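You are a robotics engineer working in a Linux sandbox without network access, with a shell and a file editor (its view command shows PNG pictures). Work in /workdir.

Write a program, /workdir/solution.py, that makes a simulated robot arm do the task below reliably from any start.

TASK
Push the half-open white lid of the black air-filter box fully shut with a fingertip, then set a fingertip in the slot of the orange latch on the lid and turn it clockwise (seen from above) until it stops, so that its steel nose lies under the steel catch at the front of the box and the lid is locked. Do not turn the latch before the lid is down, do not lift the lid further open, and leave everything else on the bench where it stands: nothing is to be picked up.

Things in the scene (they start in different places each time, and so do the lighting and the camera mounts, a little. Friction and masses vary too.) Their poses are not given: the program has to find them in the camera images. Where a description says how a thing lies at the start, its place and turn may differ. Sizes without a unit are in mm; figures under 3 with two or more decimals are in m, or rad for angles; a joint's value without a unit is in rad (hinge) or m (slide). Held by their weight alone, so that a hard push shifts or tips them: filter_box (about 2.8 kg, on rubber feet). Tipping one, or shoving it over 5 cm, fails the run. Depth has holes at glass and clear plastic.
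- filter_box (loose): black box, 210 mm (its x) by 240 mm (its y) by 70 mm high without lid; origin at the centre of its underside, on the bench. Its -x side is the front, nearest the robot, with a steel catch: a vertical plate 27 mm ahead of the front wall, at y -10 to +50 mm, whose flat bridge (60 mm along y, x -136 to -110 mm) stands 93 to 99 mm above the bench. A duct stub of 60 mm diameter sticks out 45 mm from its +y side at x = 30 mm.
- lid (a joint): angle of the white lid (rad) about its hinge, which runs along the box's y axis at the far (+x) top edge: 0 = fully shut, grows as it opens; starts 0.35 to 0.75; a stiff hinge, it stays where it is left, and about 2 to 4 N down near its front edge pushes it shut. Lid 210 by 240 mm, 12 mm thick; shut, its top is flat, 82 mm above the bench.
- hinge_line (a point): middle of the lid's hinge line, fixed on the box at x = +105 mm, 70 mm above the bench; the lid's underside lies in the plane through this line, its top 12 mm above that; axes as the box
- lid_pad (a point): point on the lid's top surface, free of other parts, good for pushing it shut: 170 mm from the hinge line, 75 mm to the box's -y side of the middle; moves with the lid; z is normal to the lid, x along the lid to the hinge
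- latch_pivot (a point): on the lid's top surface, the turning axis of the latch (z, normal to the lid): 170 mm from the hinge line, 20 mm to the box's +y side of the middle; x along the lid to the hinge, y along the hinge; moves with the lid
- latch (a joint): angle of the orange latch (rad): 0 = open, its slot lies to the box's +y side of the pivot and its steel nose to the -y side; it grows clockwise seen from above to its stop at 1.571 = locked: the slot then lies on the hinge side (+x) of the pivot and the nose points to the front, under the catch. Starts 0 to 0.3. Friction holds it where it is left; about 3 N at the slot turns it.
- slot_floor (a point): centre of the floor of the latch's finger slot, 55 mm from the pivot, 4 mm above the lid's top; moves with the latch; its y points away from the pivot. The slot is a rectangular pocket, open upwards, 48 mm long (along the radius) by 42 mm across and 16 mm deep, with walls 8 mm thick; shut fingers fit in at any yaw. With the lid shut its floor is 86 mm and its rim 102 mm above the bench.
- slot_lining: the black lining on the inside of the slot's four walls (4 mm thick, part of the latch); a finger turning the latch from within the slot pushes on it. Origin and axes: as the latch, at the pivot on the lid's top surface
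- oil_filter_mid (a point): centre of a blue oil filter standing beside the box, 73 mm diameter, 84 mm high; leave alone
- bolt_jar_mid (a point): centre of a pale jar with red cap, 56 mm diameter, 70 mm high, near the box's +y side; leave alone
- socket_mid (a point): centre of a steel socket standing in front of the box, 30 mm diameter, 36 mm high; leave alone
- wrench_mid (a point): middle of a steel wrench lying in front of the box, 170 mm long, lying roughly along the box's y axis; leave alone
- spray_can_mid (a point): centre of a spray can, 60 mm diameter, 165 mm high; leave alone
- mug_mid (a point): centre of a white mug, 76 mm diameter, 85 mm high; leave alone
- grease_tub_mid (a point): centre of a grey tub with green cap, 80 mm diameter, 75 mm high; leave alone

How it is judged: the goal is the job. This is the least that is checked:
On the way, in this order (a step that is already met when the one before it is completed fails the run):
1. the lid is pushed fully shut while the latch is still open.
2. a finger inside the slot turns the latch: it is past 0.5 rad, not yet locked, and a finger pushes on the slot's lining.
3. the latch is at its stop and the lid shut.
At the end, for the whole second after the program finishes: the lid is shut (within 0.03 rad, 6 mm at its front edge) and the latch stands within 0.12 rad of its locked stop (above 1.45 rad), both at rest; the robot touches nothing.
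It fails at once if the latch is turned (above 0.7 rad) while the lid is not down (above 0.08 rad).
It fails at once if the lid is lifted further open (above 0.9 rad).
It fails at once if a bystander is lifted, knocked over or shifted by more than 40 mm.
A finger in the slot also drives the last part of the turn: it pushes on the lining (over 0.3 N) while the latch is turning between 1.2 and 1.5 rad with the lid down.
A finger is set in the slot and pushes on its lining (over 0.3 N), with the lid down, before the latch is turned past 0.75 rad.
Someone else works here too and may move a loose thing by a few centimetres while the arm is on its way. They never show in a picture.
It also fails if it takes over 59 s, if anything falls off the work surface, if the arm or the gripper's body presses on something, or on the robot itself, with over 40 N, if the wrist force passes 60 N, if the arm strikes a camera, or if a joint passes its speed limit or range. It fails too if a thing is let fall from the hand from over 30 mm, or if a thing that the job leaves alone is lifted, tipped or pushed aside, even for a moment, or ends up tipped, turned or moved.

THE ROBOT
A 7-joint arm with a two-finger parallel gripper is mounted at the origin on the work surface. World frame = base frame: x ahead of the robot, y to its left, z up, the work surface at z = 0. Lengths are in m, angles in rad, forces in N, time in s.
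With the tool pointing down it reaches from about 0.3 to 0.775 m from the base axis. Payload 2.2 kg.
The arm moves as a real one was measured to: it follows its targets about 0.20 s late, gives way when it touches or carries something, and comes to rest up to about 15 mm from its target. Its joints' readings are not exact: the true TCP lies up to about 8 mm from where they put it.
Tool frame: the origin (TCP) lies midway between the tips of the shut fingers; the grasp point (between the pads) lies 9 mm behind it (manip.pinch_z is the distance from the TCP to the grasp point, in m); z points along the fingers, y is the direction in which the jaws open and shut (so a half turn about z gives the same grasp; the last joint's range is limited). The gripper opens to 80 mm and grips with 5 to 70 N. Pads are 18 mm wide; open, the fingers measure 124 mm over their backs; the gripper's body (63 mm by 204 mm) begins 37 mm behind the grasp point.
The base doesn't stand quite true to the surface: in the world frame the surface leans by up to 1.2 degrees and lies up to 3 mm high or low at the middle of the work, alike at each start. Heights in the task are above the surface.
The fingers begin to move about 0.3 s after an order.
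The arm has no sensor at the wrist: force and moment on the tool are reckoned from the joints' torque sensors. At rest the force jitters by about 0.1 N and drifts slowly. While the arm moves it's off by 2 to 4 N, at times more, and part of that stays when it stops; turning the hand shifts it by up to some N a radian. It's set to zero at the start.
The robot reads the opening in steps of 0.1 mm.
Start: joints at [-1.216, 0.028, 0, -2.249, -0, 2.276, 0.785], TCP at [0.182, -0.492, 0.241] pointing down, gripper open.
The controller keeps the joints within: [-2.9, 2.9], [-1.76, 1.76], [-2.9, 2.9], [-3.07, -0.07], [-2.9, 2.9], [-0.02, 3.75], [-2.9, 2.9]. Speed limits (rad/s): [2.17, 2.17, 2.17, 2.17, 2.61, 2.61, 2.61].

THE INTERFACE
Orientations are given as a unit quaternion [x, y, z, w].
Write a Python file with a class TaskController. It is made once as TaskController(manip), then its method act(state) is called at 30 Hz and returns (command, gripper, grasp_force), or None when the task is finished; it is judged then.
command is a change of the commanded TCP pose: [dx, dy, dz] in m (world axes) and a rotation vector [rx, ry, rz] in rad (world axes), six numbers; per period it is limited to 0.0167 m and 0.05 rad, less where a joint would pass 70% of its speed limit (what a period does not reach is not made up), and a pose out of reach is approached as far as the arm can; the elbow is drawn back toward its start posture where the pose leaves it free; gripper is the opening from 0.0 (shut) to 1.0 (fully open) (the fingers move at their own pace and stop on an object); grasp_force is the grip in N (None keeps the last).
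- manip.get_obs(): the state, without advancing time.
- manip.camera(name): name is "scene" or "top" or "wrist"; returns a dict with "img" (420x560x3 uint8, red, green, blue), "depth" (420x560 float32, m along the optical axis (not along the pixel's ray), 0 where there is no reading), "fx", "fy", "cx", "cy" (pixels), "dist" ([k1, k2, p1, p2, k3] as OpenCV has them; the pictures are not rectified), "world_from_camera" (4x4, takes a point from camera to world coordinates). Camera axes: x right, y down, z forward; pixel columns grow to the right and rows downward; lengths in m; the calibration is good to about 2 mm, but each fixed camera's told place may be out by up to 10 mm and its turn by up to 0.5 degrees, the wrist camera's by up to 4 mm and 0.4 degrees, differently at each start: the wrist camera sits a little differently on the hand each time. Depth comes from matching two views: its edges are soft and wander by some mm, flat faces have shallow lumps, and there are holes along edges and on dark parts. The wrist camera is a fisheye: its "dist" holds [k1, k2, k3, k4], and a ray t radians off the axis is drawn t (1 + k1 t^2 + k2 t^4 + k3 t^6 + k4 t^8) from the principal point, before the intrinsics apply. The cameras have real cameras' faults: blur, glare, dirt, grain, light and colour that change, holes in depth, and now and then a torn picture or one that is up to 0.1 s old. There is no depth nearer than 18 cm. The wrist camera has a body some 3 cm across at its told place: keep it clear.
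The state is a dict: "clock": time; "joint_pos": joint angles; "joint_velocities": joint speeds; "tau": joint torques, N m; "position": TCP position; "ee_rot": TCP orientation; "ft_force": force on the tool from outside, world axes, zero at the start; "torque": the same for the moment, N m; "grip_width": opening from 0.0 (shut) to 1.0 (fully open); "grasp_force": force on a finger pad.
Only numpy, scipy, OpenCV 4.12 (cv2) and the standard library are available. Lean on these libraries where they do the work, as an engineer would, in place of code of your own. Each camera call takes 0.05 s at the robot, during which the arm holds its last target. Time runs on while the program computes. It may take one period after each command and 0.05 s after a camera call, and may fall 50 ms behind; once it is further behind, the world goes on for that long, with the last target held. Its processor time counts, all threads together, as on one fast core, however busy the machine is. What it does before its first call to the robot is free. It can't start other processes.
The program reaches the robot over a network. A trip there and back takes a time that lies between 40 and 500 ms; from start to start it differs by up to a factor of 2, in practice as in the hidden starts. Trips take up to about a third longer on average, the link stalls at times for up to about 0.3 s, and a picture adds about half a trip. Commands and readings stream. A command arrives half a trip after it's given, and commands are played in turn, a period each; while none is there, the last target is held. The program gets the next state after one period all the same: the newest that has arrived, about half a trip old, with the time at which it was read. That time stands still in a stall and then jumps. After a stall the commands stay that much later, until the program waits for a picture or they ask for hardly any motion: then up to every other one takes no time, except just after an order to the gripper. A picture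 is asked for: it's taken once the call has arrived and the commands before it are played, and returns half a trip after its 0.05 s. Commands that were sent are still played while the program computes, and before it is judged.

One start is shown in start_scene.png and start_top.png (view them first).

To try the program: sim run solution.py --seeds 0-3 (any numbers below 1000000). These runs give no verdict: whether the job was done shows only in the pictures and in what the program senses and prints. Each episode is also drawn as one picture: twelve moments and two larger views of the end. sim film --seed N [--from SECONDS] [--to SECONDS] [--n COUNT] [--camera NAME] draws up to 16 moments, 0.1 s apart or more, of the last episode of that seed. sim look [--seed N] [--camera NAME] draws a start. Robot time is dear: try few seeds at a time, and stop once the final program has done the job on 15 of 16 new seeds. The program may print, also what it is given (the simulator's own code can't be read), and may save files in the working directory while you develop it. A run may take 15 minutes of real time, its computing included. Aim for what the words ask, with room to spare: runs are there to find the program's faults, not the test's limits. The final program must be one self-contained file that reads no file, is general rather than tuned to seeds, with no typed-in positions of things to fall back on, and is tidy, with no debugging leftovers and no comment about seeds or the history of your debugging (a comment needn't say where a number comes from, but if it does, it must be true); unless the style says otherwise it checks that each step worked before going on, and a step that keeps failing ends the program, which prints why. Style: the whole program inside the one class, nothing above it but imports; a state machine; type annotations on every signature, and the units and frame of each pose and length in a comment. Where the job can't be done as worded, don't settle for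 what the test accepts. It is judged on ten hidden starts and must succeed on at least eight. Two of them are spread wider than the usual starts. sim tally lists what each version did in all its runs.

View /workdir/start_scene.png

View /workdir/start_top.png

```bash
cd /workdir; ls -la; sim --help; sim run --help; sim film --help; sim look --help; python -V; nproc
```

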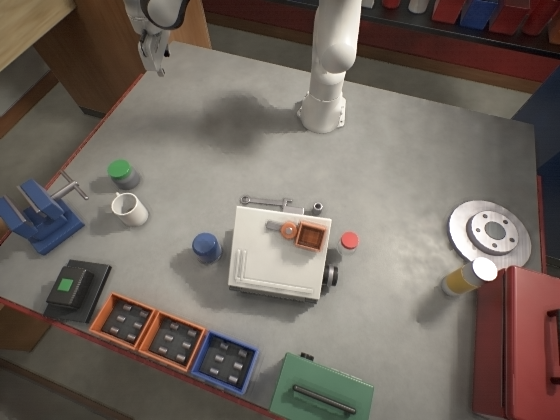

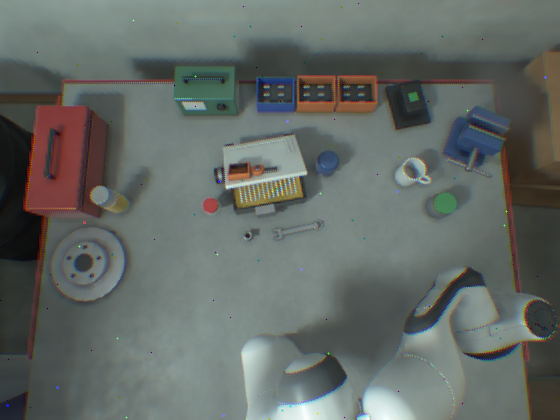

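```text
total 528
drwxr-xr-x  3 agent agent   4096 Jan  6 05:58 .
drwxr-xr-x 23 root  root    4096 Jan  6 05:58 ..
drwxr-xr-x  2 agent agent   4096 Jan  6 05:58 pics
-rw-r--r--  1 agent agent 280155 Jan  1  1970 start_scene.png
-rw-r--r--  1 agent agent 243134 Jan  1  1970 start_top.png
usage: sim [-h] {run,look,film,tally} ...

positional arguments:
  {run,look,film,tally}

options:
  -h, --help            show this help message and exit
usage: sim run [-h] [--seeds SEEDS] [--film] program

positional arguments:
  program

options:
  -h, --help     show this help message and exit
  --seeds SEEDS
  --film
usage: sim film [-h] [--seed SEED] [--from START] [--to STOP] [--n N]
                [--camera CAMERA]

options:
  -h, --help       show this help message and exit
  --seed SEED
  --from START
  --to STOP
  --n N
  --camera CAMERA
usage: sim look [-h] [--seed SEED] [--camera CAMERA]

options:
  -h, --help       show this help message and exit
  --seed SEED
  --camera CAMERA
Python 3.13.15
4
```

```bash
cd /workdir; mkdir -p data; cat > probe.py <<'E'
import numpy as np, pickle, time, os
class TaskController:
    def __init__(s, manip):
        s.m=manip; s.k=0
        print([a for a in dir(manip) if not a.startswith('_')], manip.pinch_z)
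    def act(s, st):
        if s.k==0:
            print(st)
            d={}
            for n in ('scene','top','wrist'):
                d[n]=[s.m.camera(n) for _ in range(2)]
            d['st']=st
            print(s.m.get_obs()['clock'])
            fn='/workdir/data/p_%d.pkl'%int(time.time()*1000)
            pickle.dump(d,open(fn,'wb')); print(fn)
        s.k+=1
        if s.k>3: return None
        return np.zeros(6),0.0,None
E
sim run probe.py --seeds 0-3; ls data pics
```

```text
seed 0: ran (3.03 s)
  peaks (forces smoothed over 0.04 s; joint_speed as a share of its limit): {'wrist_N': 0.07, 'joint_speed': 0.0}
  printed:
    ['MotionError', 'camera', 'get_obs', 'pinch_z'] 0.0088
    {'clock': 0.0, 'joint_pos': array([-1.21610154e+00,  2.93067081e-02,  1.03003736e-04, -2.24858972e+00,
            2.04289239e-09,  2.27619396e+00,  7.85402824e-01]), 'joint_velocities': array([-2.12088595e-03, -1.00924546e-03, -1.71712624e-03,  2.71303038e-04,
            1.30744439e-03,  3.16747161e-03,  8.12893090e-05]), 'tau': array([ 1.92076780e-01, -2.92033096e+01,  2.23311601e-01,  2.10809270e+01,
            4.78466431e-01,  2.31380562e+00,  2.23941800e-02]), 'position': array([ 0.18234432, -0.49218969,  0.24035925]), 'ee_rot': array([ 8.20790559e-01, -5.71228617e-01, -6.97827106e-04, -4.87485836e-04]), 'ft_force': array([0., 0., 0.]), 'torque': array([-0.00170309, -0.00110162, -0.00256172]), 'grasp_force': 0.0, 'grip_width': 1.000136645962733}
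    1.45
    /workdir/data/p_1799215176184.pkl
seed 1: ran (3.58 s)
  peaks (forces smoothed over 0.04 s; joint_speed as a share of its limit): {'wrist_N': 0.08, 'joint_speed': 0.0}
  printed:
    ['MotionError', 'camera', 'get_obs', 'pinch_z'] 0.0088
    {'clock': 0.0, 'joint_pos': array([-1.21609966e+00,  2.93084331e-02,  1.00378744e-04, -2.24859160e+00,
            5.33760942e-07,  2.27619894e+00,  7.85399103e-01]), 'joint_velocities': array([-0.0018155 , -0.00023367,  0.00226725,  0.00207796,  0.00156959,
            0.00158227,  0.0006796 ]), 'tau': array([ 1.92611971e-01, -2.91993273e+01,  2.25226050e-01,  2.10856675e+01,
            4.82013837e-01,  2.31533512e+00,  2.23318275e-02]), 'position': array([ 0.18234407, -0.49218997,  0.24035797]), 'ee_rot': array([ 8.20791312e-01, -5.71227537e-01, -6.97166013e-04, -4.87227742e-04]), 'ft_force': array([0., 0., 0.]), 'torque': array([ 0.00252793, -0.00578379,  0.00171119]), 'grasp_force': 0.0, 'grip_width': 1.000136645962733}
    1.9417
    /workdir/data/p_1799215177536.pkl
seed 2: ran (3.8 s)
  peaks (forces smoothed over 0.04 s; joint_speed as a share of its limit): {'wrist_N': 0.09, 'joint_speed': 0.0}
  printed:
    ['MotionError', 'camera', 'get_obs', 'pinch_z'] 0.0088
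    {'clock': 0.0, 'joint_pos': array([-1.21609713e+00,  2.93084975e-02,  1.01589344e-04, -2.24858990e+00,
           -1.51410329e-06,  2.27620045e+00,  7.85400358e-01]), 'joint_velocities': array([ 1.26933882e-03,  5.99571105e-04,  1.26396887e-03, -1.25119523e-03,
            1.31178713e-03,  5.16678916e-04,  3.40473392e-05]), 'tau': array([ 1.92004937e-01, -2.92029826e+01,  2.19274149e-01,  2.10808835e+01,
            4.79557432e-01,  2.31407590e+00,  1.80866643e-02]), 'position': array([ 0.18234605, -0.49219032,  0.2403588 ]), 'ee_rot': array([ 8.20792404e-01, -5.71225971e-01, -6.96311906e-04, -4.85703271e-04]), 'ft_force': array([0., 0., 0.]), 'torque': array([ 0.00063665,  0.00332145, -0.00180899]), 'grasp_force': 0.0, 'grip_width': 1.000136645962733}
    2.1583
    /workdir/data/p_1799215177610.pkl
seed 3: ran (3.83 s)
  peaks (forces smoothed over 0.04 s; joint_speed as a share of its limit): {'wrist_N': 0.09, 'joint_speed': 0.0}
  printed:
    ['MotionError', 'camera', 'get_obs', 'pinch_z'] 0.0088
    {'clock': 0.0, 'joint_pos': array([-1.21609895e+00,  2.93081588e-02,  9.97093440e-05, -2.24859011e+00,
            3.06709621e-06,  2.27619795e+00,  7.85400951e-01]), 'joint_velocities': array([ 0.00017923,  0.00101174, -0.00039969, -0.00076495,  0.00030001,
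           -0.00127362, -0.00023829]), 'tau': array([ 1.96048037e-01, -2.92012820e+01,  2.21353277e-01,  2.10772467e+01,
            4.79453899e-01,  2.31638734e+00,  2.31629561e-02]), 'position': array([ 0.18234449, -0.49219025,  0.24035867]), 'ee_rot': array([ 8.20790326e-01, -5.71228954e-01, -6.96306986e-04, -4.87791049e-04]), 'ft_force': array([0., 0., 0.]), 'torque': array([-0.00168245, -0.00233891, -0.0035766 ]), 'grasp_force': 0.0, 'grip_width': 1.000136645962733}
    2.1833
    /workdir/data/p_1799215177427.pkl
seed 0 drawn, picture: /workdir/pics/film_4_0.png
seed 1 drawn, picture: /workdir/pics/film_4_1.png
seed 2 drawn, picture: /workdir/pics/film_4_2.png
seed 3 drawn, picture: /workdir/pics/film_4_3.png
4 run
data:
p_1799215176184.pkl
p_1799215177427.pkl
p_1799215177536.pkl
p_1799215177610.pkl

pics:
film_4_0.png
film_4_1.png
film_4_2.png
film_4_3.png
```

```bash
cd /workdir; cat > v.py <<'E'
import pickle,glob,numpy as np,cv2
np.set_printoptions(precision=4,suppress=True)
fs=sorted(glob.glob('data/p_*.pkl'))
rows=[]
for f in fs:
    d=pickle.load(open(f,'rb'))
    r=[];r2=[]
    for n in ('scene','top','wrist'):
        c=d[n][0]
        print(n,{k:v for k,v in c.items() if k not in('img','depth')})
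        r.append(c['img'][...,::-1])
        dd=cv2.applyColorMap(np.clip(c['depth']/1.6*255,0,255).astype(np.uint8),cv2.COLORMAP_TURBO);dd[c['depth']==0]=0
        r2.append(dd)
    rows.append(np.hstack(r))
    if f==fs[0]: cv2.imwrite('pics/d.png',np.vstack([np.hstack(r),np.hstack(r2)]))
cv2.imwrite('pics/a.png',np.vstack(rows))
E
python v.py
```

View /workdir/pics/a.png

View /workdir/pics/d.png

View /workdir/pics/film_4_0.png

```text
scene {'fx': 305.08333333333337, 'fy': 305.08333333333337, 'cx': 279.7916666666667, 'cy': 209.79166666666666, 'dist': array([0., 0., 0., 0., 0.]), 'world_from_camera': array([[-0.3787,  0.8039, -0.4586,  0.878 ],
       [ 0.9253,  0.3385, -0.1707,  0.1551],
       [ 0.018 , -0.489 , -0.8721,  0.9105],
       [ 0.    ,  0.    ,  0.    ,  1.    ]])}
top {'fx': 374.346875, 'fy': 374.346875, 'cx': 279.79749999999996, 'cy': 209.329375, 'dist': array([0., 0., 0., 0., 0.]), 'world_from_camera': array([[-0.0276, -0.9778,  0.2075,  0.2481],
       [-0.9996,  0.0286,  0.0017, -0.0157],
       [-0.0076, -0.2074, -0.9782,  1.2523],
       [ 0.    ,  0.    ,  0.    ,  1.    ]])}
wrist {'fx': 366.8875, 'fy': 366.625, 'cx': 279.5, 'cy': 209.5, 'dist': array([-0.012,  0.   ,  0.   ,  0.   ]), 'world_from_camera': array([[-0.9375, -0.3289, -0.1137,  0.1855],
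       [-0.348 ,  0.8862,  0.3058, -0.5669],
       [ 0.0002,  0.3263, -0.9453,  0.3326],
       [ 0.    ,  0.    ,  0.    ,  1.    ]])}
scene {'fx': 305.08333333333337, 'fy': 305.08333333333337, 'cx': 279.7916666666667, 'cy': 209.79166666666666, 'dist': array([0., 0., 0., 0., 0.]), 'world_from_camera': array([[-0.3651,  0.8082, -0.462 ,  0.8964],
       [ 0.9309,  0.3181, -0.1793,  0.15  ],
       [ 0.002 , -0.4956, -0.8685,  0.8936],
       [ 0.    ,  0.    ,  0.    ,  1.    ]])}
top {'fx': 374.346875, 'fy': 374.346875, 'cx': 279.79749999999996, 'cy': 209.329375, 'dist': array([0., 0., 0., 0., 0.]), 'world_from_camera': array([[ 0.0231, -0.9832,  0.1811,  0.2534],
       [-0.9997, -0.0211,  0.0132, -0.0053],
       [-0.0091, -0.1814, -0.9834,  1.28  ],
       [ 0.    ,  0.    ,  0.    ,  1.    ]])}
wrist {'fx': 366.8875, 'fy': 366.625, 'cx': 279.5, 'cy': 209.5, 'dist': array([-0.012,  0.   ,  0.   ,  0.   ]), 'world_from_camera': array([[-0.9375, -0.3289, -0.1137,  0.1855],
       [-0.348 ,  0.8862,  0.3058, -0.5669],
       [ 0.0002,  0.3263, -0.9453,  0.3326],
       [ 0.    ,  0.    ,  0.    ,  1.    ]])}
scene {'fx': 305.08333333333337, 'fy': 305.08333333333337, 'cx': 279.7916666666667, 'cy': 209.79166666666666, 'dist': array([0., 0., 0., 0., 0.]), 'world_from_camera': array([[-0.3134,  0.8226, -0.4744,  0.8822],
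       [ 0.9495,  0.2793, -0.1429,  0.135 ],
       [ 0.0149, -0.4953, -0.8686,  0.8681],
       [ 0.    ,  0.    ,  0.    ,  1.    ]])}
top {'fx': 374.346875, 'fy': 374.346875, 'cx': 279.79749999999996, 'cy': 209.329375, 'dist': array([0., 0., 0., 0., 0.]), 'world_from_camera': array([[-0.0392, -0.9757,  0.2155,  0.2258],
       [-0.9991,  0.042 ,  0.0084, -0.0037],
       [-0.0173, -0.215 , -0.9765,  1.2705],
       [ 0.    ,  0.    ,  0.    ,  1.    ]])}
wrist {'fx': 366.8875, 'fy': 366.625, 'cx': 279.5, 'cy': 209.5, 'dist': array([-0.012,  0.   ,  0.   ,  0.   ]), 'world_from_camera': array([[-0.9375, -0.3289, -0.1137,  0.1855],
       [-0.348 ,  0.8862,  0.3058, -0.5669],
       [ 0.0002,  0.3263, -0.9453,  0.3326],
       [ 0.    ,  0.    ,  0.    ,  1.    ]])}
scene {'fx': 305.08333333333337, 'fy': 305.08333333333337, 'cx': 279.7916666666667, 'cy': 209.79166666666666, 'dist': array([0., 0., 0., 0., 0.]), 'world_from_camera': array([[-0.3878,  0.7976, -0.462 ,  0.8959],
       [ 0.9218,  0.3362, -0.1932,  0.1645],
       [ 0.0013, -0.5008, -0.8656,  0.8921],
       [ 0.    ,  0.    ,  0.    ,  1.    ]])}
top {'fx': 374.346875, 'fy': 374.346875, 'cx': 279.79749999999996, 'cy': 209.329375, 'dist': array([0., 0., 0., 0., 0.]), 'world_from_camera': array([[-0.1002, -0.972 ,  0.2126,  0.2409],
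       [-0.995 ,  0.0985, -0.0186,  0.0113],
       [-0.0029, -0.2134, -0.977 ,  1.2802],
       [ 0.    ,  0.    ,  0.    ,  1.    ]])}
wrist {'fx': 366.8875, 'fy': 366.625, 'cx': 279.5, 'cy': 209.5, 'dist': array([-0.012,  0.   ,  0.   ,  0.   ]), 'world_from_camera': array([[-0.9375, -0.3289, -0.1137,  0.1855],
       [-0.348 ,  0.8862,  0.3058, -0.5669],
       [ 0.0002,  0.3263, -0.9453,  0.3326],
       [ 0.    ,  0.    ,  0.    ,  1.    ]])}
```

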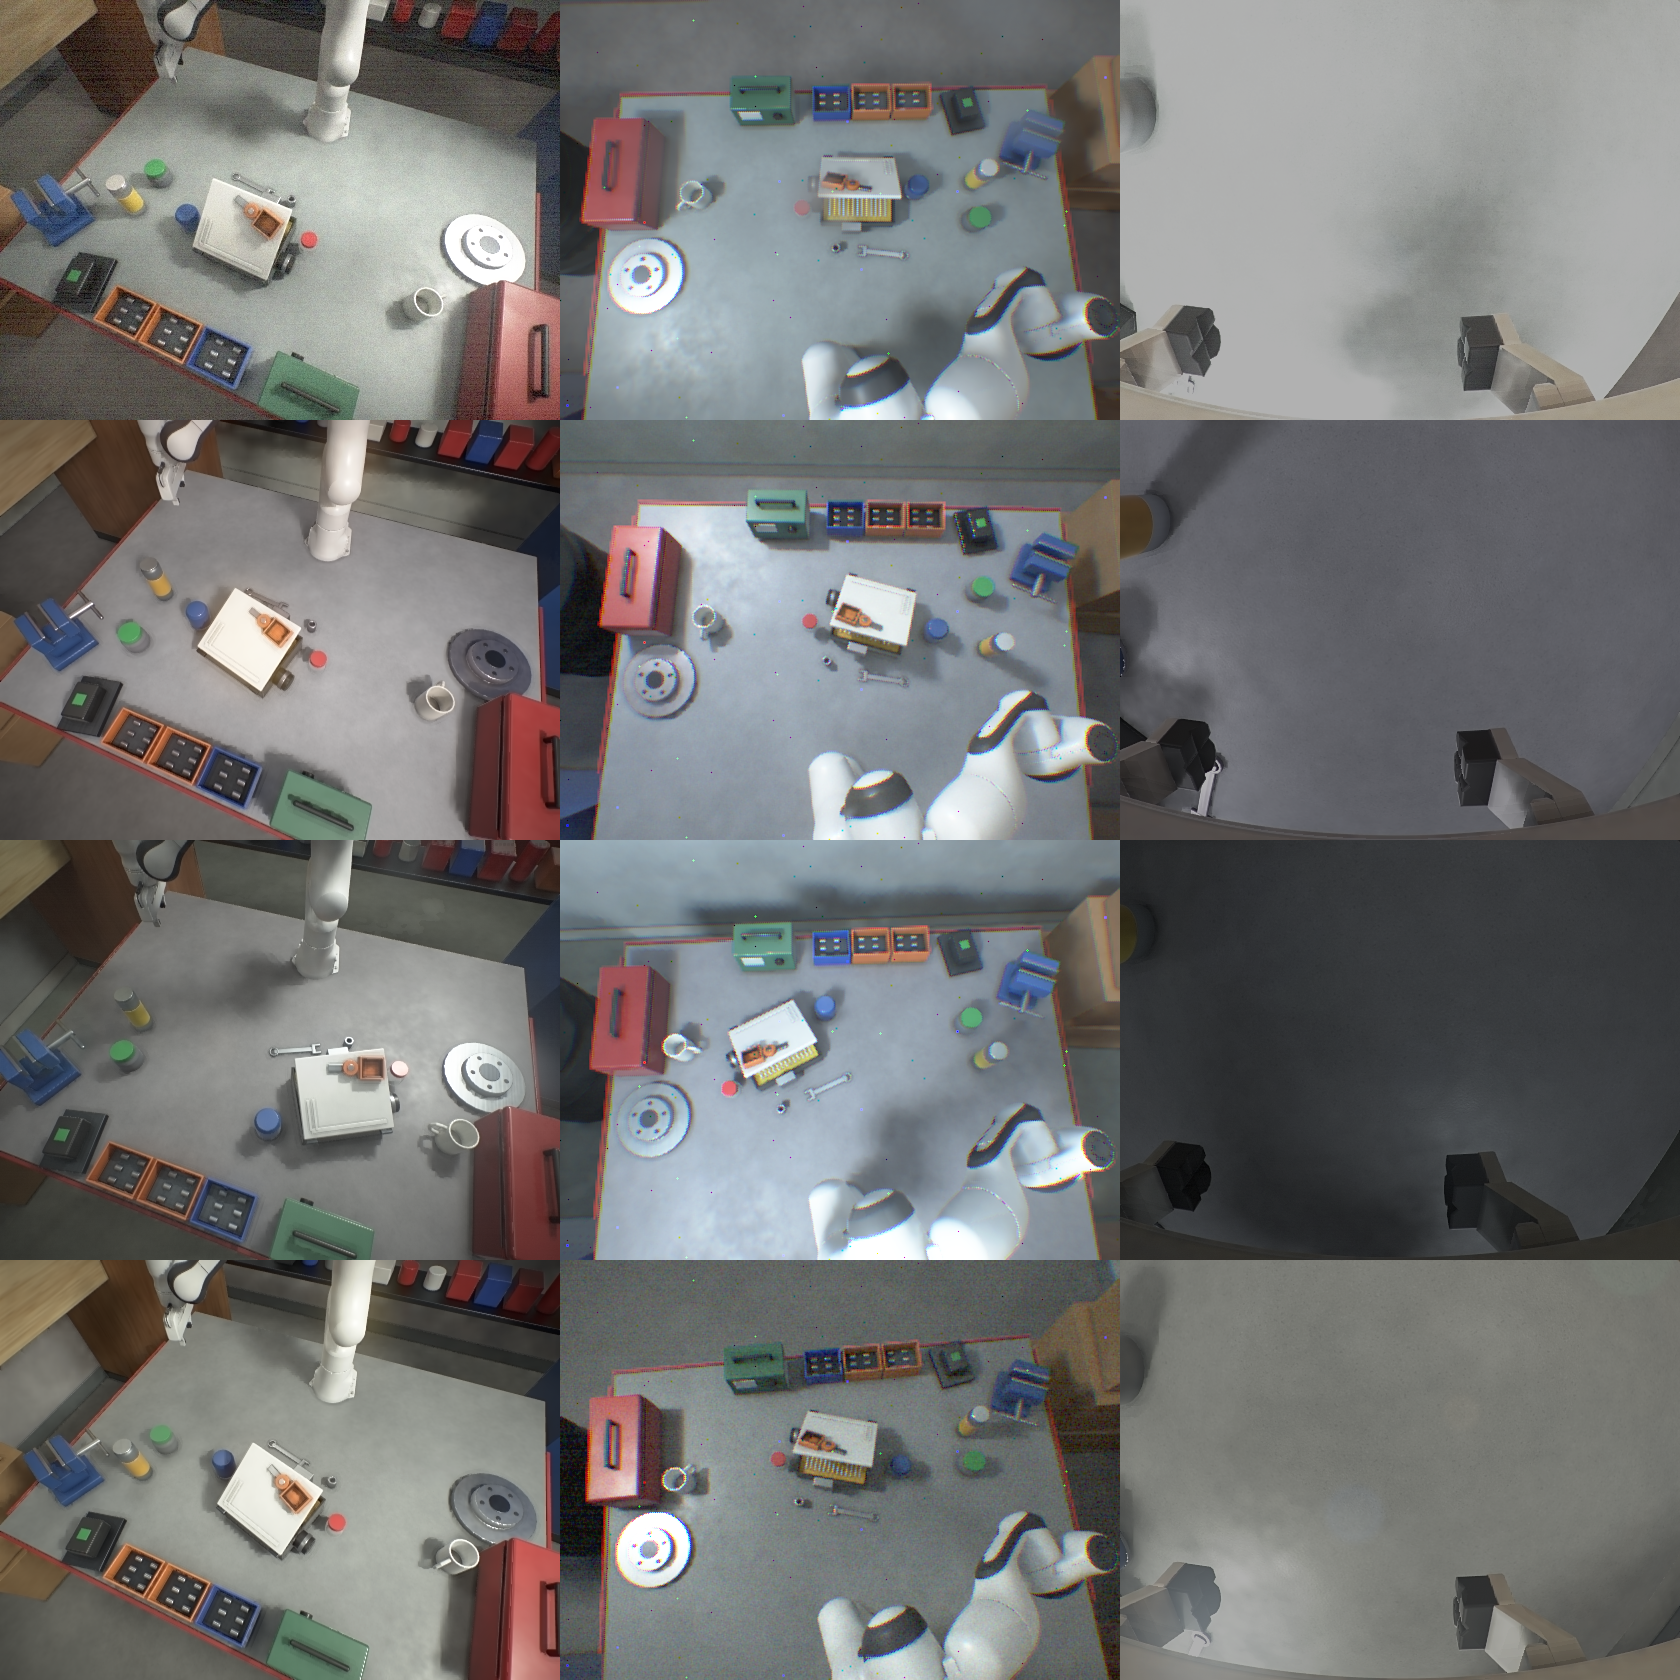

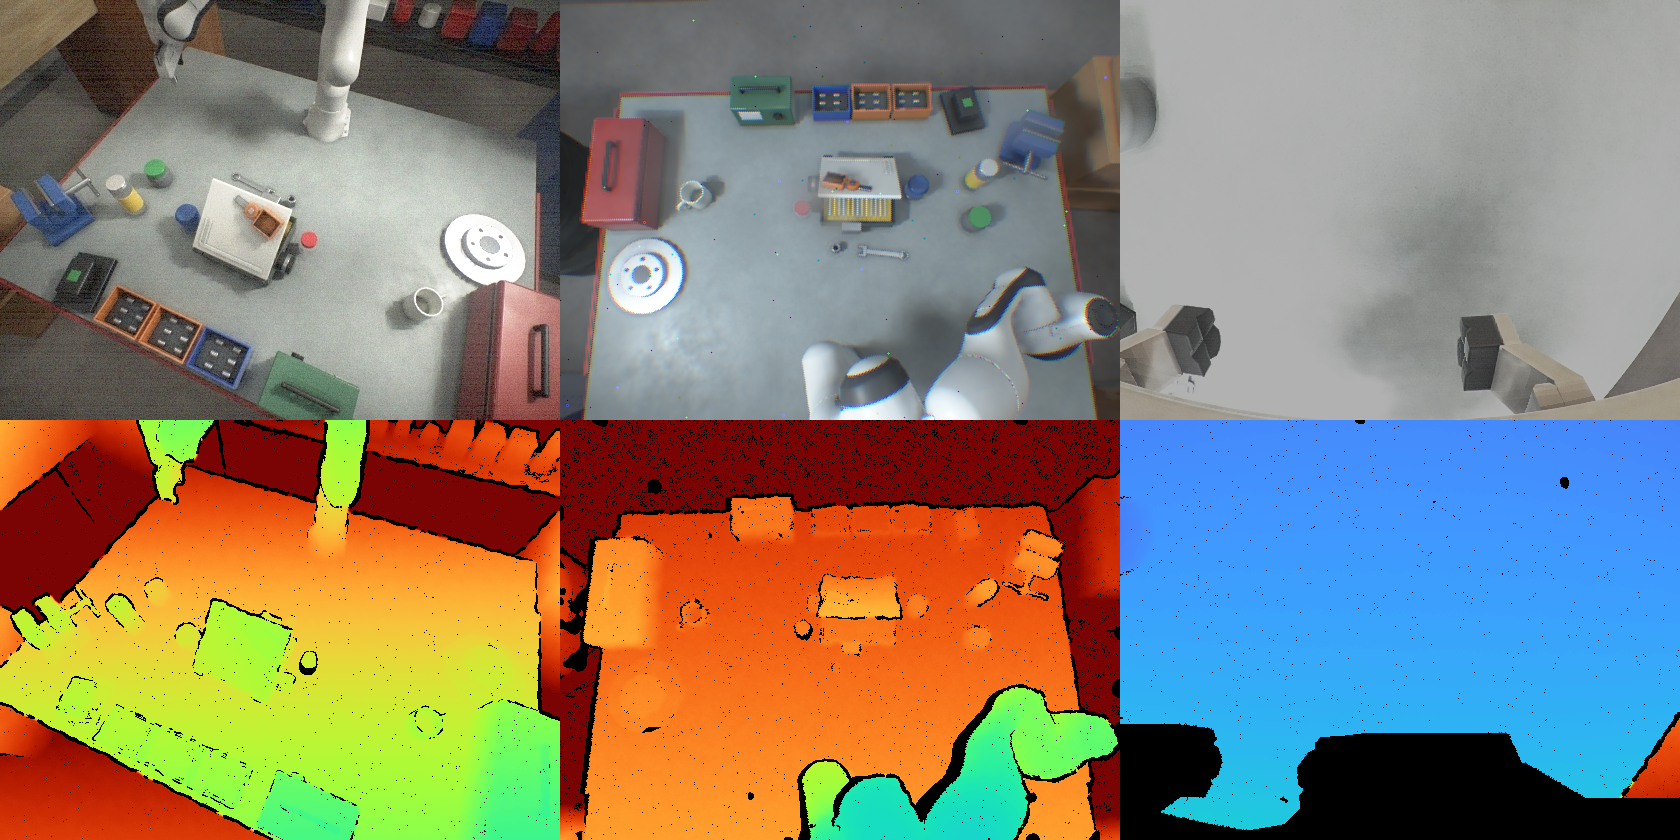

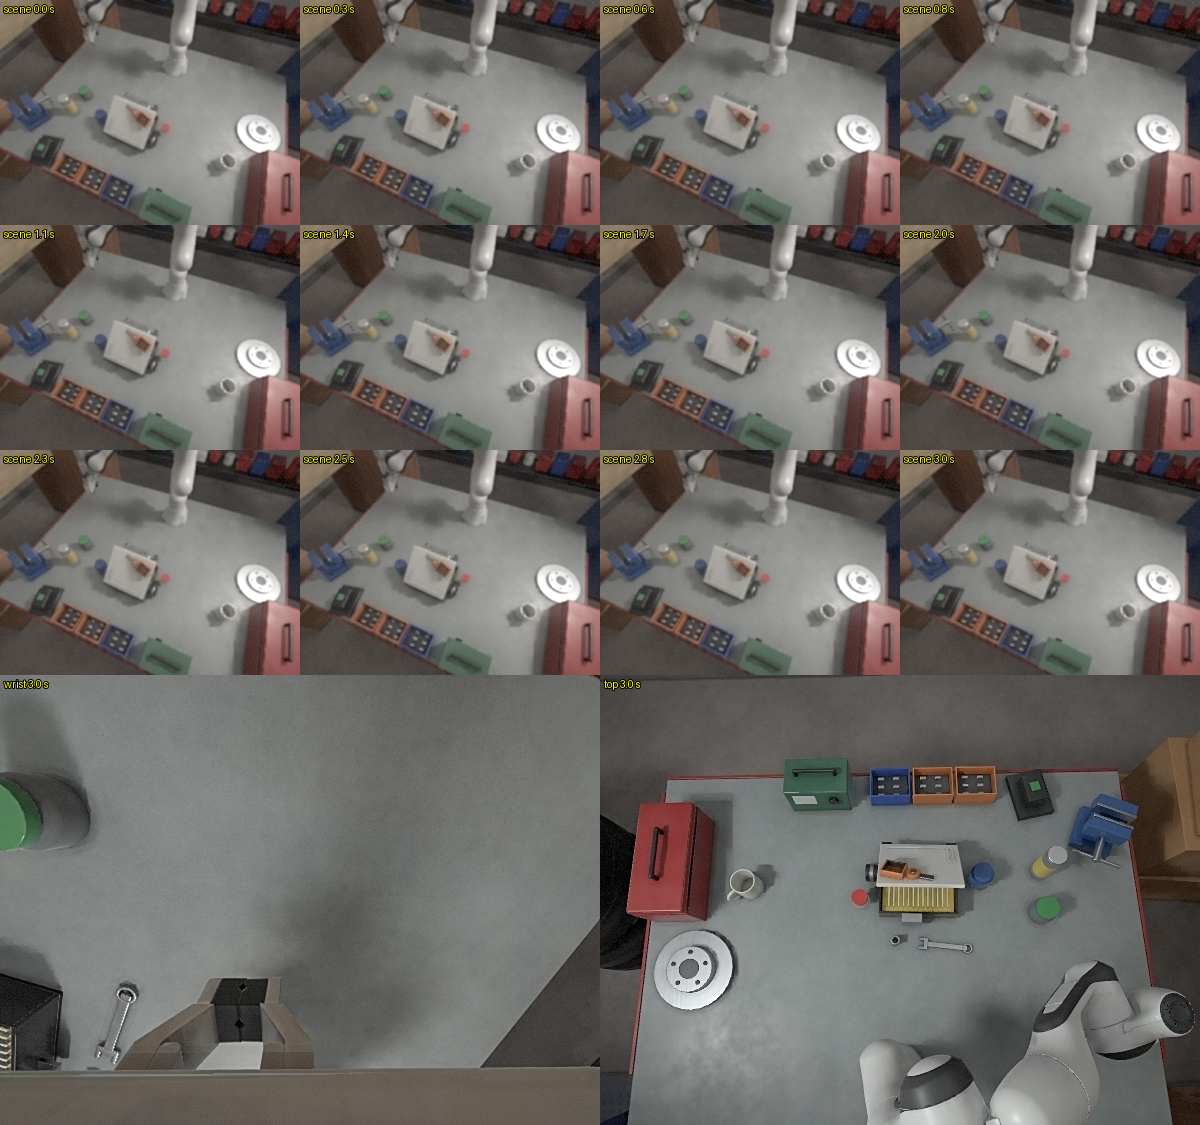

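```bash
cd /workdir; cat > v2.py <<'E'
import pickle,glob,numpy as np,cv2
np.set_printoptions(precision=4,suppress=True)
def cloud(c):
    v,u=np.mgrid[:420,:560]
    r=np.dstack([(u-c['cx'])/c['fx'],(v-c['cy'])/c['fy'],np.ones(u.shape)])
    T=c['world_from_camera']
    return (r*c['depth'][...,None])@T[:3,:3].T+T[:3,3]
fs=sorted(glob.glob('data/p_*.pkl'))
rows=[]
for f in fs:
    d=pickle.load(open(f,'rb'))
    r=[]
    for n in ('scene','top'):
        c=d[n][0];P=cloud(c)
        m=(c['depth']>0)&(abs(P[...,2])<.03)&(P[...,0]>.2)&(P[...,0]<.8)&(abs(P[...,1])<.5)
        Q=P[m]
        for t in (.02,.01,.006,.006):
            A=np.c_[Q[:,0]-.55,Q[:,1],np.ones(len(Q))];k=np.linalg.lstsq(A,Q[:,2],rcond=None)[0];e=Q[:,2]-A@k;Q=Q[abs(e)<t]
        print(n,k,e.std())
        m=(c['depth']>0)&(P[...,2]>.1)&(P[...,2]<.24)&(P[...,0]>.35)&(P[...,0]<.72)&(abs(P[...,1])<.35)
        v,u=np.median(np.nonzero(m),axis=1).astype(int); print(np.median(P[m],axis=0))
        h=70 if n=='scene' else 70
        hh=cv2.applyColorMap(np.clip(P[...,2]/.24*255,0,255).astype(np.uint8),cv2.COLORMAP_TURBO);hh[c['depth']==0]=0
        for im in (c['img'][...,::-1],hh):
            r.append(cv2.resize(im[v-h:v+h,u-h:u+h],(420,420),interpolation=cv2.INTER_CUBIC))
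    rows.append(np.hstack(r))
cv2.imwrite('pics/a.png',np.vstack(rows))
E
python v2.py
```

View /workdir/pics/a.png

```text
scene [-0.0147  0.0112  0.008 ] 0.002054763149107284
[ 0.5693 -0.0635  0.1582]
top [-0.0104  0.0066  0.0015] 0.0028908272138888193
[ 0.5662 -0.0716  0.1695]
scene [-0.0073  0.002  -0.0039] 0.0020988989875419853
[ 0.5166 -0.0758  0.1282]
top [-0.0106 -0.0006 -0.0025] 0.0029371749229518368
[ 0.508  -0.0933  0.1342]
scene [-0.0071  0.0094 -0.0014] 0.002013695224349174
[0.5323 0.2008 0.1366]
top [-0.0116  0.0133 -0.0035] 0.002927362975996435
[0.5118 0.2133 0.1442]
scene [-0.0086  0.0133 -0.0067] 0.0020679896957326925
[0.5668 0.0088 0.1467]
top [-0.006   0.0067  0.008 ] 0.0029279090347466546
[ 0.5726 -0.0057  0.1608]
```

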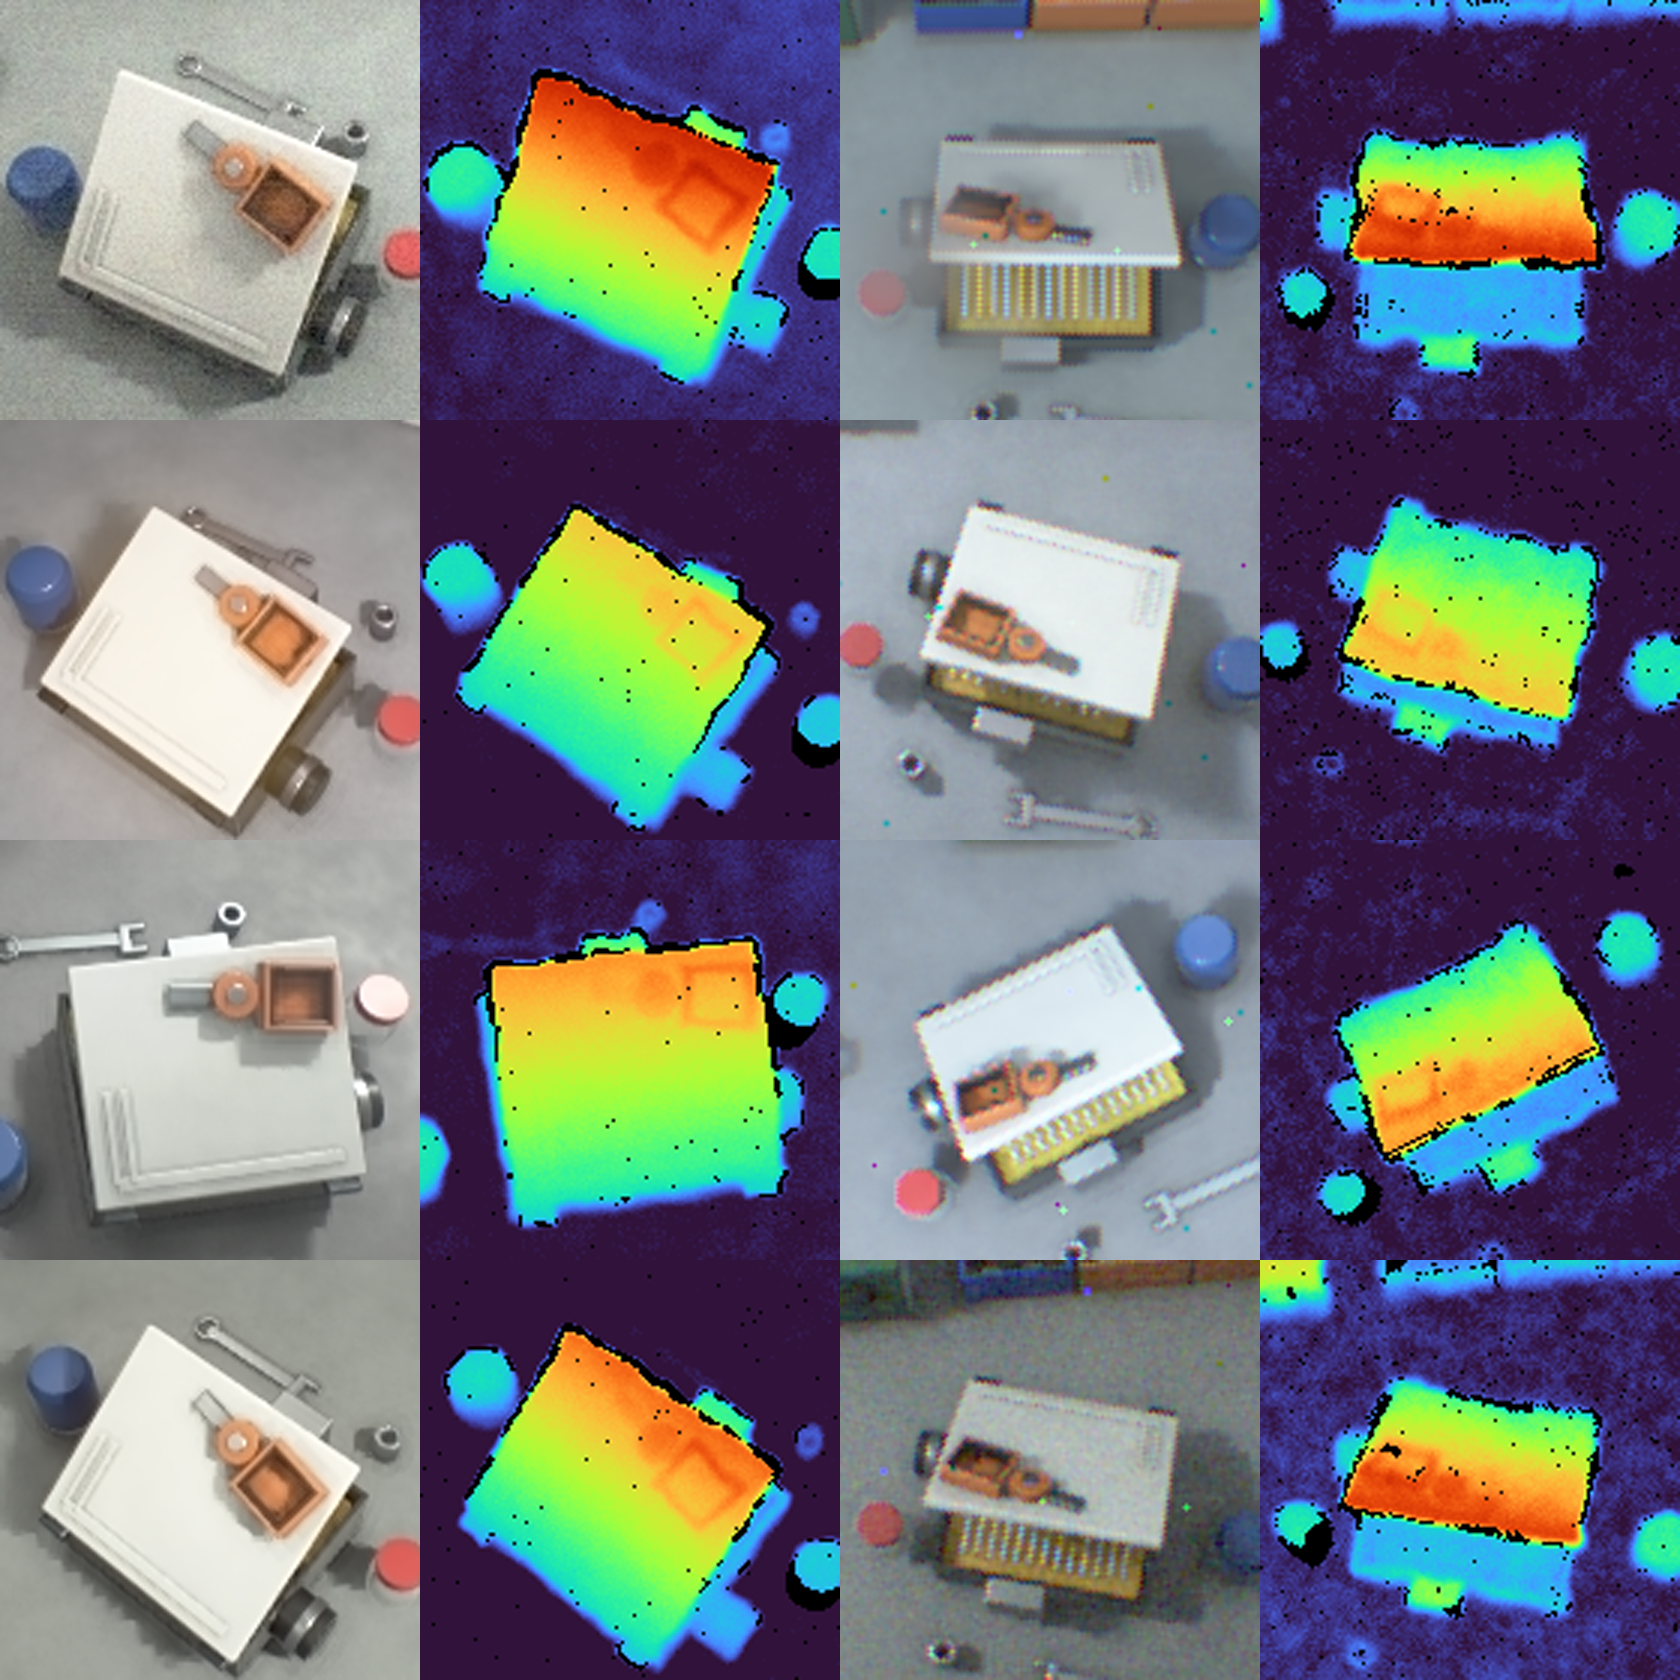

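```bash
cd /workdir; cat > probe2.py <<'E'
import numpy as np, pickle, time, cv2
from scipy.spatial.transform import Rotation as R
def cloud(c,fish):
    v,u=np.mgrid[:420,:560]
    x=(u-c['cx'])/c['fx'];y=(v-c['cy'])/c['fy']
    if fish:
        rd=np.hypot(x,y);t=rd.copy()
        for _ in range(4): t=rd/(1+c['dist'][0]*t*t)
        k=np.tan(t)/np.maximum(rd,1e-9);x=x*k;y=y*k
    r=np.dstack([x,y,np.ones(u.shape)])
    T=c['world_from_camera']
    return (r*c['depth'][...,None])@T[:3,:3].T+T[:3,3]
def lid(c,fish):
    P=cloud(c,fish);rng=np.random.default_rng(0)
    m=(c['depth']>0)&(P[...,2]>.07)&(P[...,2]<.25)&(P[...,0]>.33)&(P[...,0]<.74)&(abs(P[...,1])<.38)
    Q=P[m];Q=Q[rng.choice(len(Q),1500)]
    t=Q[rng.integers(0,1500,(300,3))];n=np.cross(t[:,1]-t[:,0],t[:,2]-t[:,0]);n/=np.linalg.norm(n,axis=1,keepdims=True)+1e-12
    sc=(abs(Q@n.T-(n*t[:,0]).sum(1))<.003).sum(0)*(abs(n[:,2])>.6);i=sc.argmax();n=n[i];p=t[i,0]
    for _ in range(3):
        k=(m&(abs((P-p)@n)<.004)).astype(np.uint8)
        k=cv2.morphologyEx(cv2.morphologyEx(k,cv2.MORPH_CLOSE,np.ones((3,3))),cv2.MORPH_OPEN,np.ones((5,5)))
        _,l,s,_=cv2.connectedComponentsWithStats(k);k=(l==1+s[1:,4].argmax())&m
        Q=P[k];p=Q.mean(0);n=np.linalg.eigh(np.cov(Q.T))[1][:,0];n*=np.sign(n[2])
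    ey=np.cross(n,[1,0,0]);ey/=np.linalg.norm(ey);ex=np.cross(ey,n)
    (cx,cy),(w,h),a=cv2.minAreaRect(np.c_[(Q-p)@ex,(Q-p)@ey].astype(np.float32))
    a=np.radians((a+45)%90-45);ey2=-np.sin(a)*ex+np.cos(a)*ey
    yaw=np.arctan2(-ey2[0],ey2[1]);th=np.arccos(n[2]);ctr=p+cx*ex+cy*ey
    Rb=R.from_euler('z',yaw).as_matrix()
    o=ctr-Rb@(np.array([.105,0,.07])+R.from_euler('y',th).apply([-.105,0,.012]))
    print('lid',o.round(4),round(yaw,3),round(th,3),round(w,3),round(h,3))
    return o,yaw,th
class TaskController:
    def __init__(s, manip):
        s.m=manip; s.g=None; s.log=[]; s.pics=[]
    def cam(s,n):
        c=s.m.camera(n); s.pics.append((n,c,s.m.get_obs())); return c
    def go(s,p,yaw,T):
        p0=s.p.copy();r0=s.r;r1=R.from_euler('z',yaw)*R.from_euler('x',np.pi);d=(r1*r0.inv()).as_rotvec();N=int(T*30)
        for i in range(1,N+1):
            u=i/N;u=u*u*(3-2*u)
            yield from s.to(p0+u*(p-p0),R.from_rotvec(u*d)*r0)
    def to(s,p,r):
        c=np.r_[p-s.p,(r*s.r.inv()).as_rotvec()];s.p=p.copy();s.r=r
        yield c
    def wait(s,T):
        for _ in range(int(T*30)): yield np.zeros(6)
    def run(s):
        s.p=s.st['position'].copy();s.r=R.from_quat(s.st['ee_rot'])
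        o,yaw,th=lid(s.cam('scene'),False)
        W=lambda p:o+R.from_euler('z',yaw).apply(p)
        L=lambda p,t:W(np.array([.105,0,.07])+R.from_euler('y',t).apply(p))
        yield from s.go(s.p+[0,0,.1],-1.216,1)
        yield from s.go(W([0.0,0,.34]),yaw,3)
        yield from s.wait(1.2)
        s.cam('scene');s.cam('top')
        o,yaw,th=lid(s.cam('wrist'),True)
        pad=[-.17,-.075,.012]
        yield from s.go(L(pad,th)+[0,0,.05],yaw,1.5)
        yield from s.wait(1.2)
        s.cam('scene');s.cam('wrist')
        yield from s.go(L(pad,th),yaw,1)
        for t in np.linspace(th,-.09,120):
            yield from s.to(L(pad,t),s.r)
        yield from s.wait(1.2)
        s.cam('scene');s.cam('wrist')
        yield from s.go(s.p+[0,0,.08],yaw,1)
        yield from s.go(W([-0.03,0.03,.28]),yaw,1.5)
        yield from s.wait(1.2)
        s.cam('scene');s.cam('top')
        o,yaw,th=lid(s.cam('wrist'),True)
        yield from s.go(W([-0.057,0.075,.20]),yaw,1.5)
        yield from s.wait(1.2)
        s.cam('wrist')
        yield from s.go(W([-0.057,0.075,.13]),yaw,1.5)
        yield from s.wait(1.2)
        s.cam('wrist');s.cam('scene')
    def act(s, st):
        s.st=st
        if s.g is None: s.g=s.run()
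        c=next(s.g,None)
        s.log.append((st,s.p.copy(),s.r.as_quat()))
        if c is None:
            fn='/workdir/data/q_%d.pkl'%int(time.time()*1000);print(fn)
            pickle.dump((s.log,s.pics),open(fn,'wb')); return None
        return c,0.0,None
E
sim run probe2.py --seeds 0-2; python -c "import matplotlib"
```

```text
seed 0: ran (28.55 s, 0.05 s of it while the program computed)
  peaks (forces smoothed over 0.04 s; joint_speed as a share of its limit): {'wrist_N': 14.73, 'joint_speed': 0.18}
  printed:
    lid [ 0.5511 -0.0722  0.003 ] -0.05 0.688 0.234 0.212
    lid [ 0.5665 -0.0778  0.0043] -0.02 0.663 0.238 0.221
    lid [ 0.5612 -0.076   0.0054] -0.019 0.014 0.239 0.21
    /workdir/data/q_1799215364204.pkl
seed 1: ran (29.51 s)
  peaks (forces smoothed over 0.04 s; joint_speed as a share of its limit): {'wrist_N': 14.56, 'joint_speed': 0.3}
  printed:
    lid [ 5.330e-01  2.061e-01 -3.000e-04] 0.467 0.471 0.21 0.237
    lid [0.5378 0.2091 0.0059] 0.471 0.458 0.219 0.239
    lid [0.5332 0.2089 0.005 ] 0.475 0.016 0.21 0.239
    /workdir/data/q_1799215367581.pkl
seed 2: ran (30.25 s)
  peaks (forces smoothed over 0.04 s; joint_speed as a share of its limit): {'wrist_N': 17.51, 'joint_speed': 0.2}
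  printed:
    lid [ 0.5615  0.     -0.0079] -0.293 0.601 0.236 0.207
    lid [ 0.5772 -0.0139  0.0017] -0.268 0.574 0.24 0.223
    lid [ 0.5711 -0.0114  0.002 ] -0.268 0.017 0.24 0.211
    /workdir/data/q_1799215367564.pkl
seed 0 drawn, picture: /workdir/pics/film_7_0.png
seed 1 drawn, picture: /workdir/pics/film_7_1.png
seed 2 drawn, picture: /workdir/pics/film_7_2.png
3 run
Traceback (most recent call last):
  File "<string>", line 1, in <module>
    import matplotlib
ModuleNotFoundError: No module named 'matplotlib'
```

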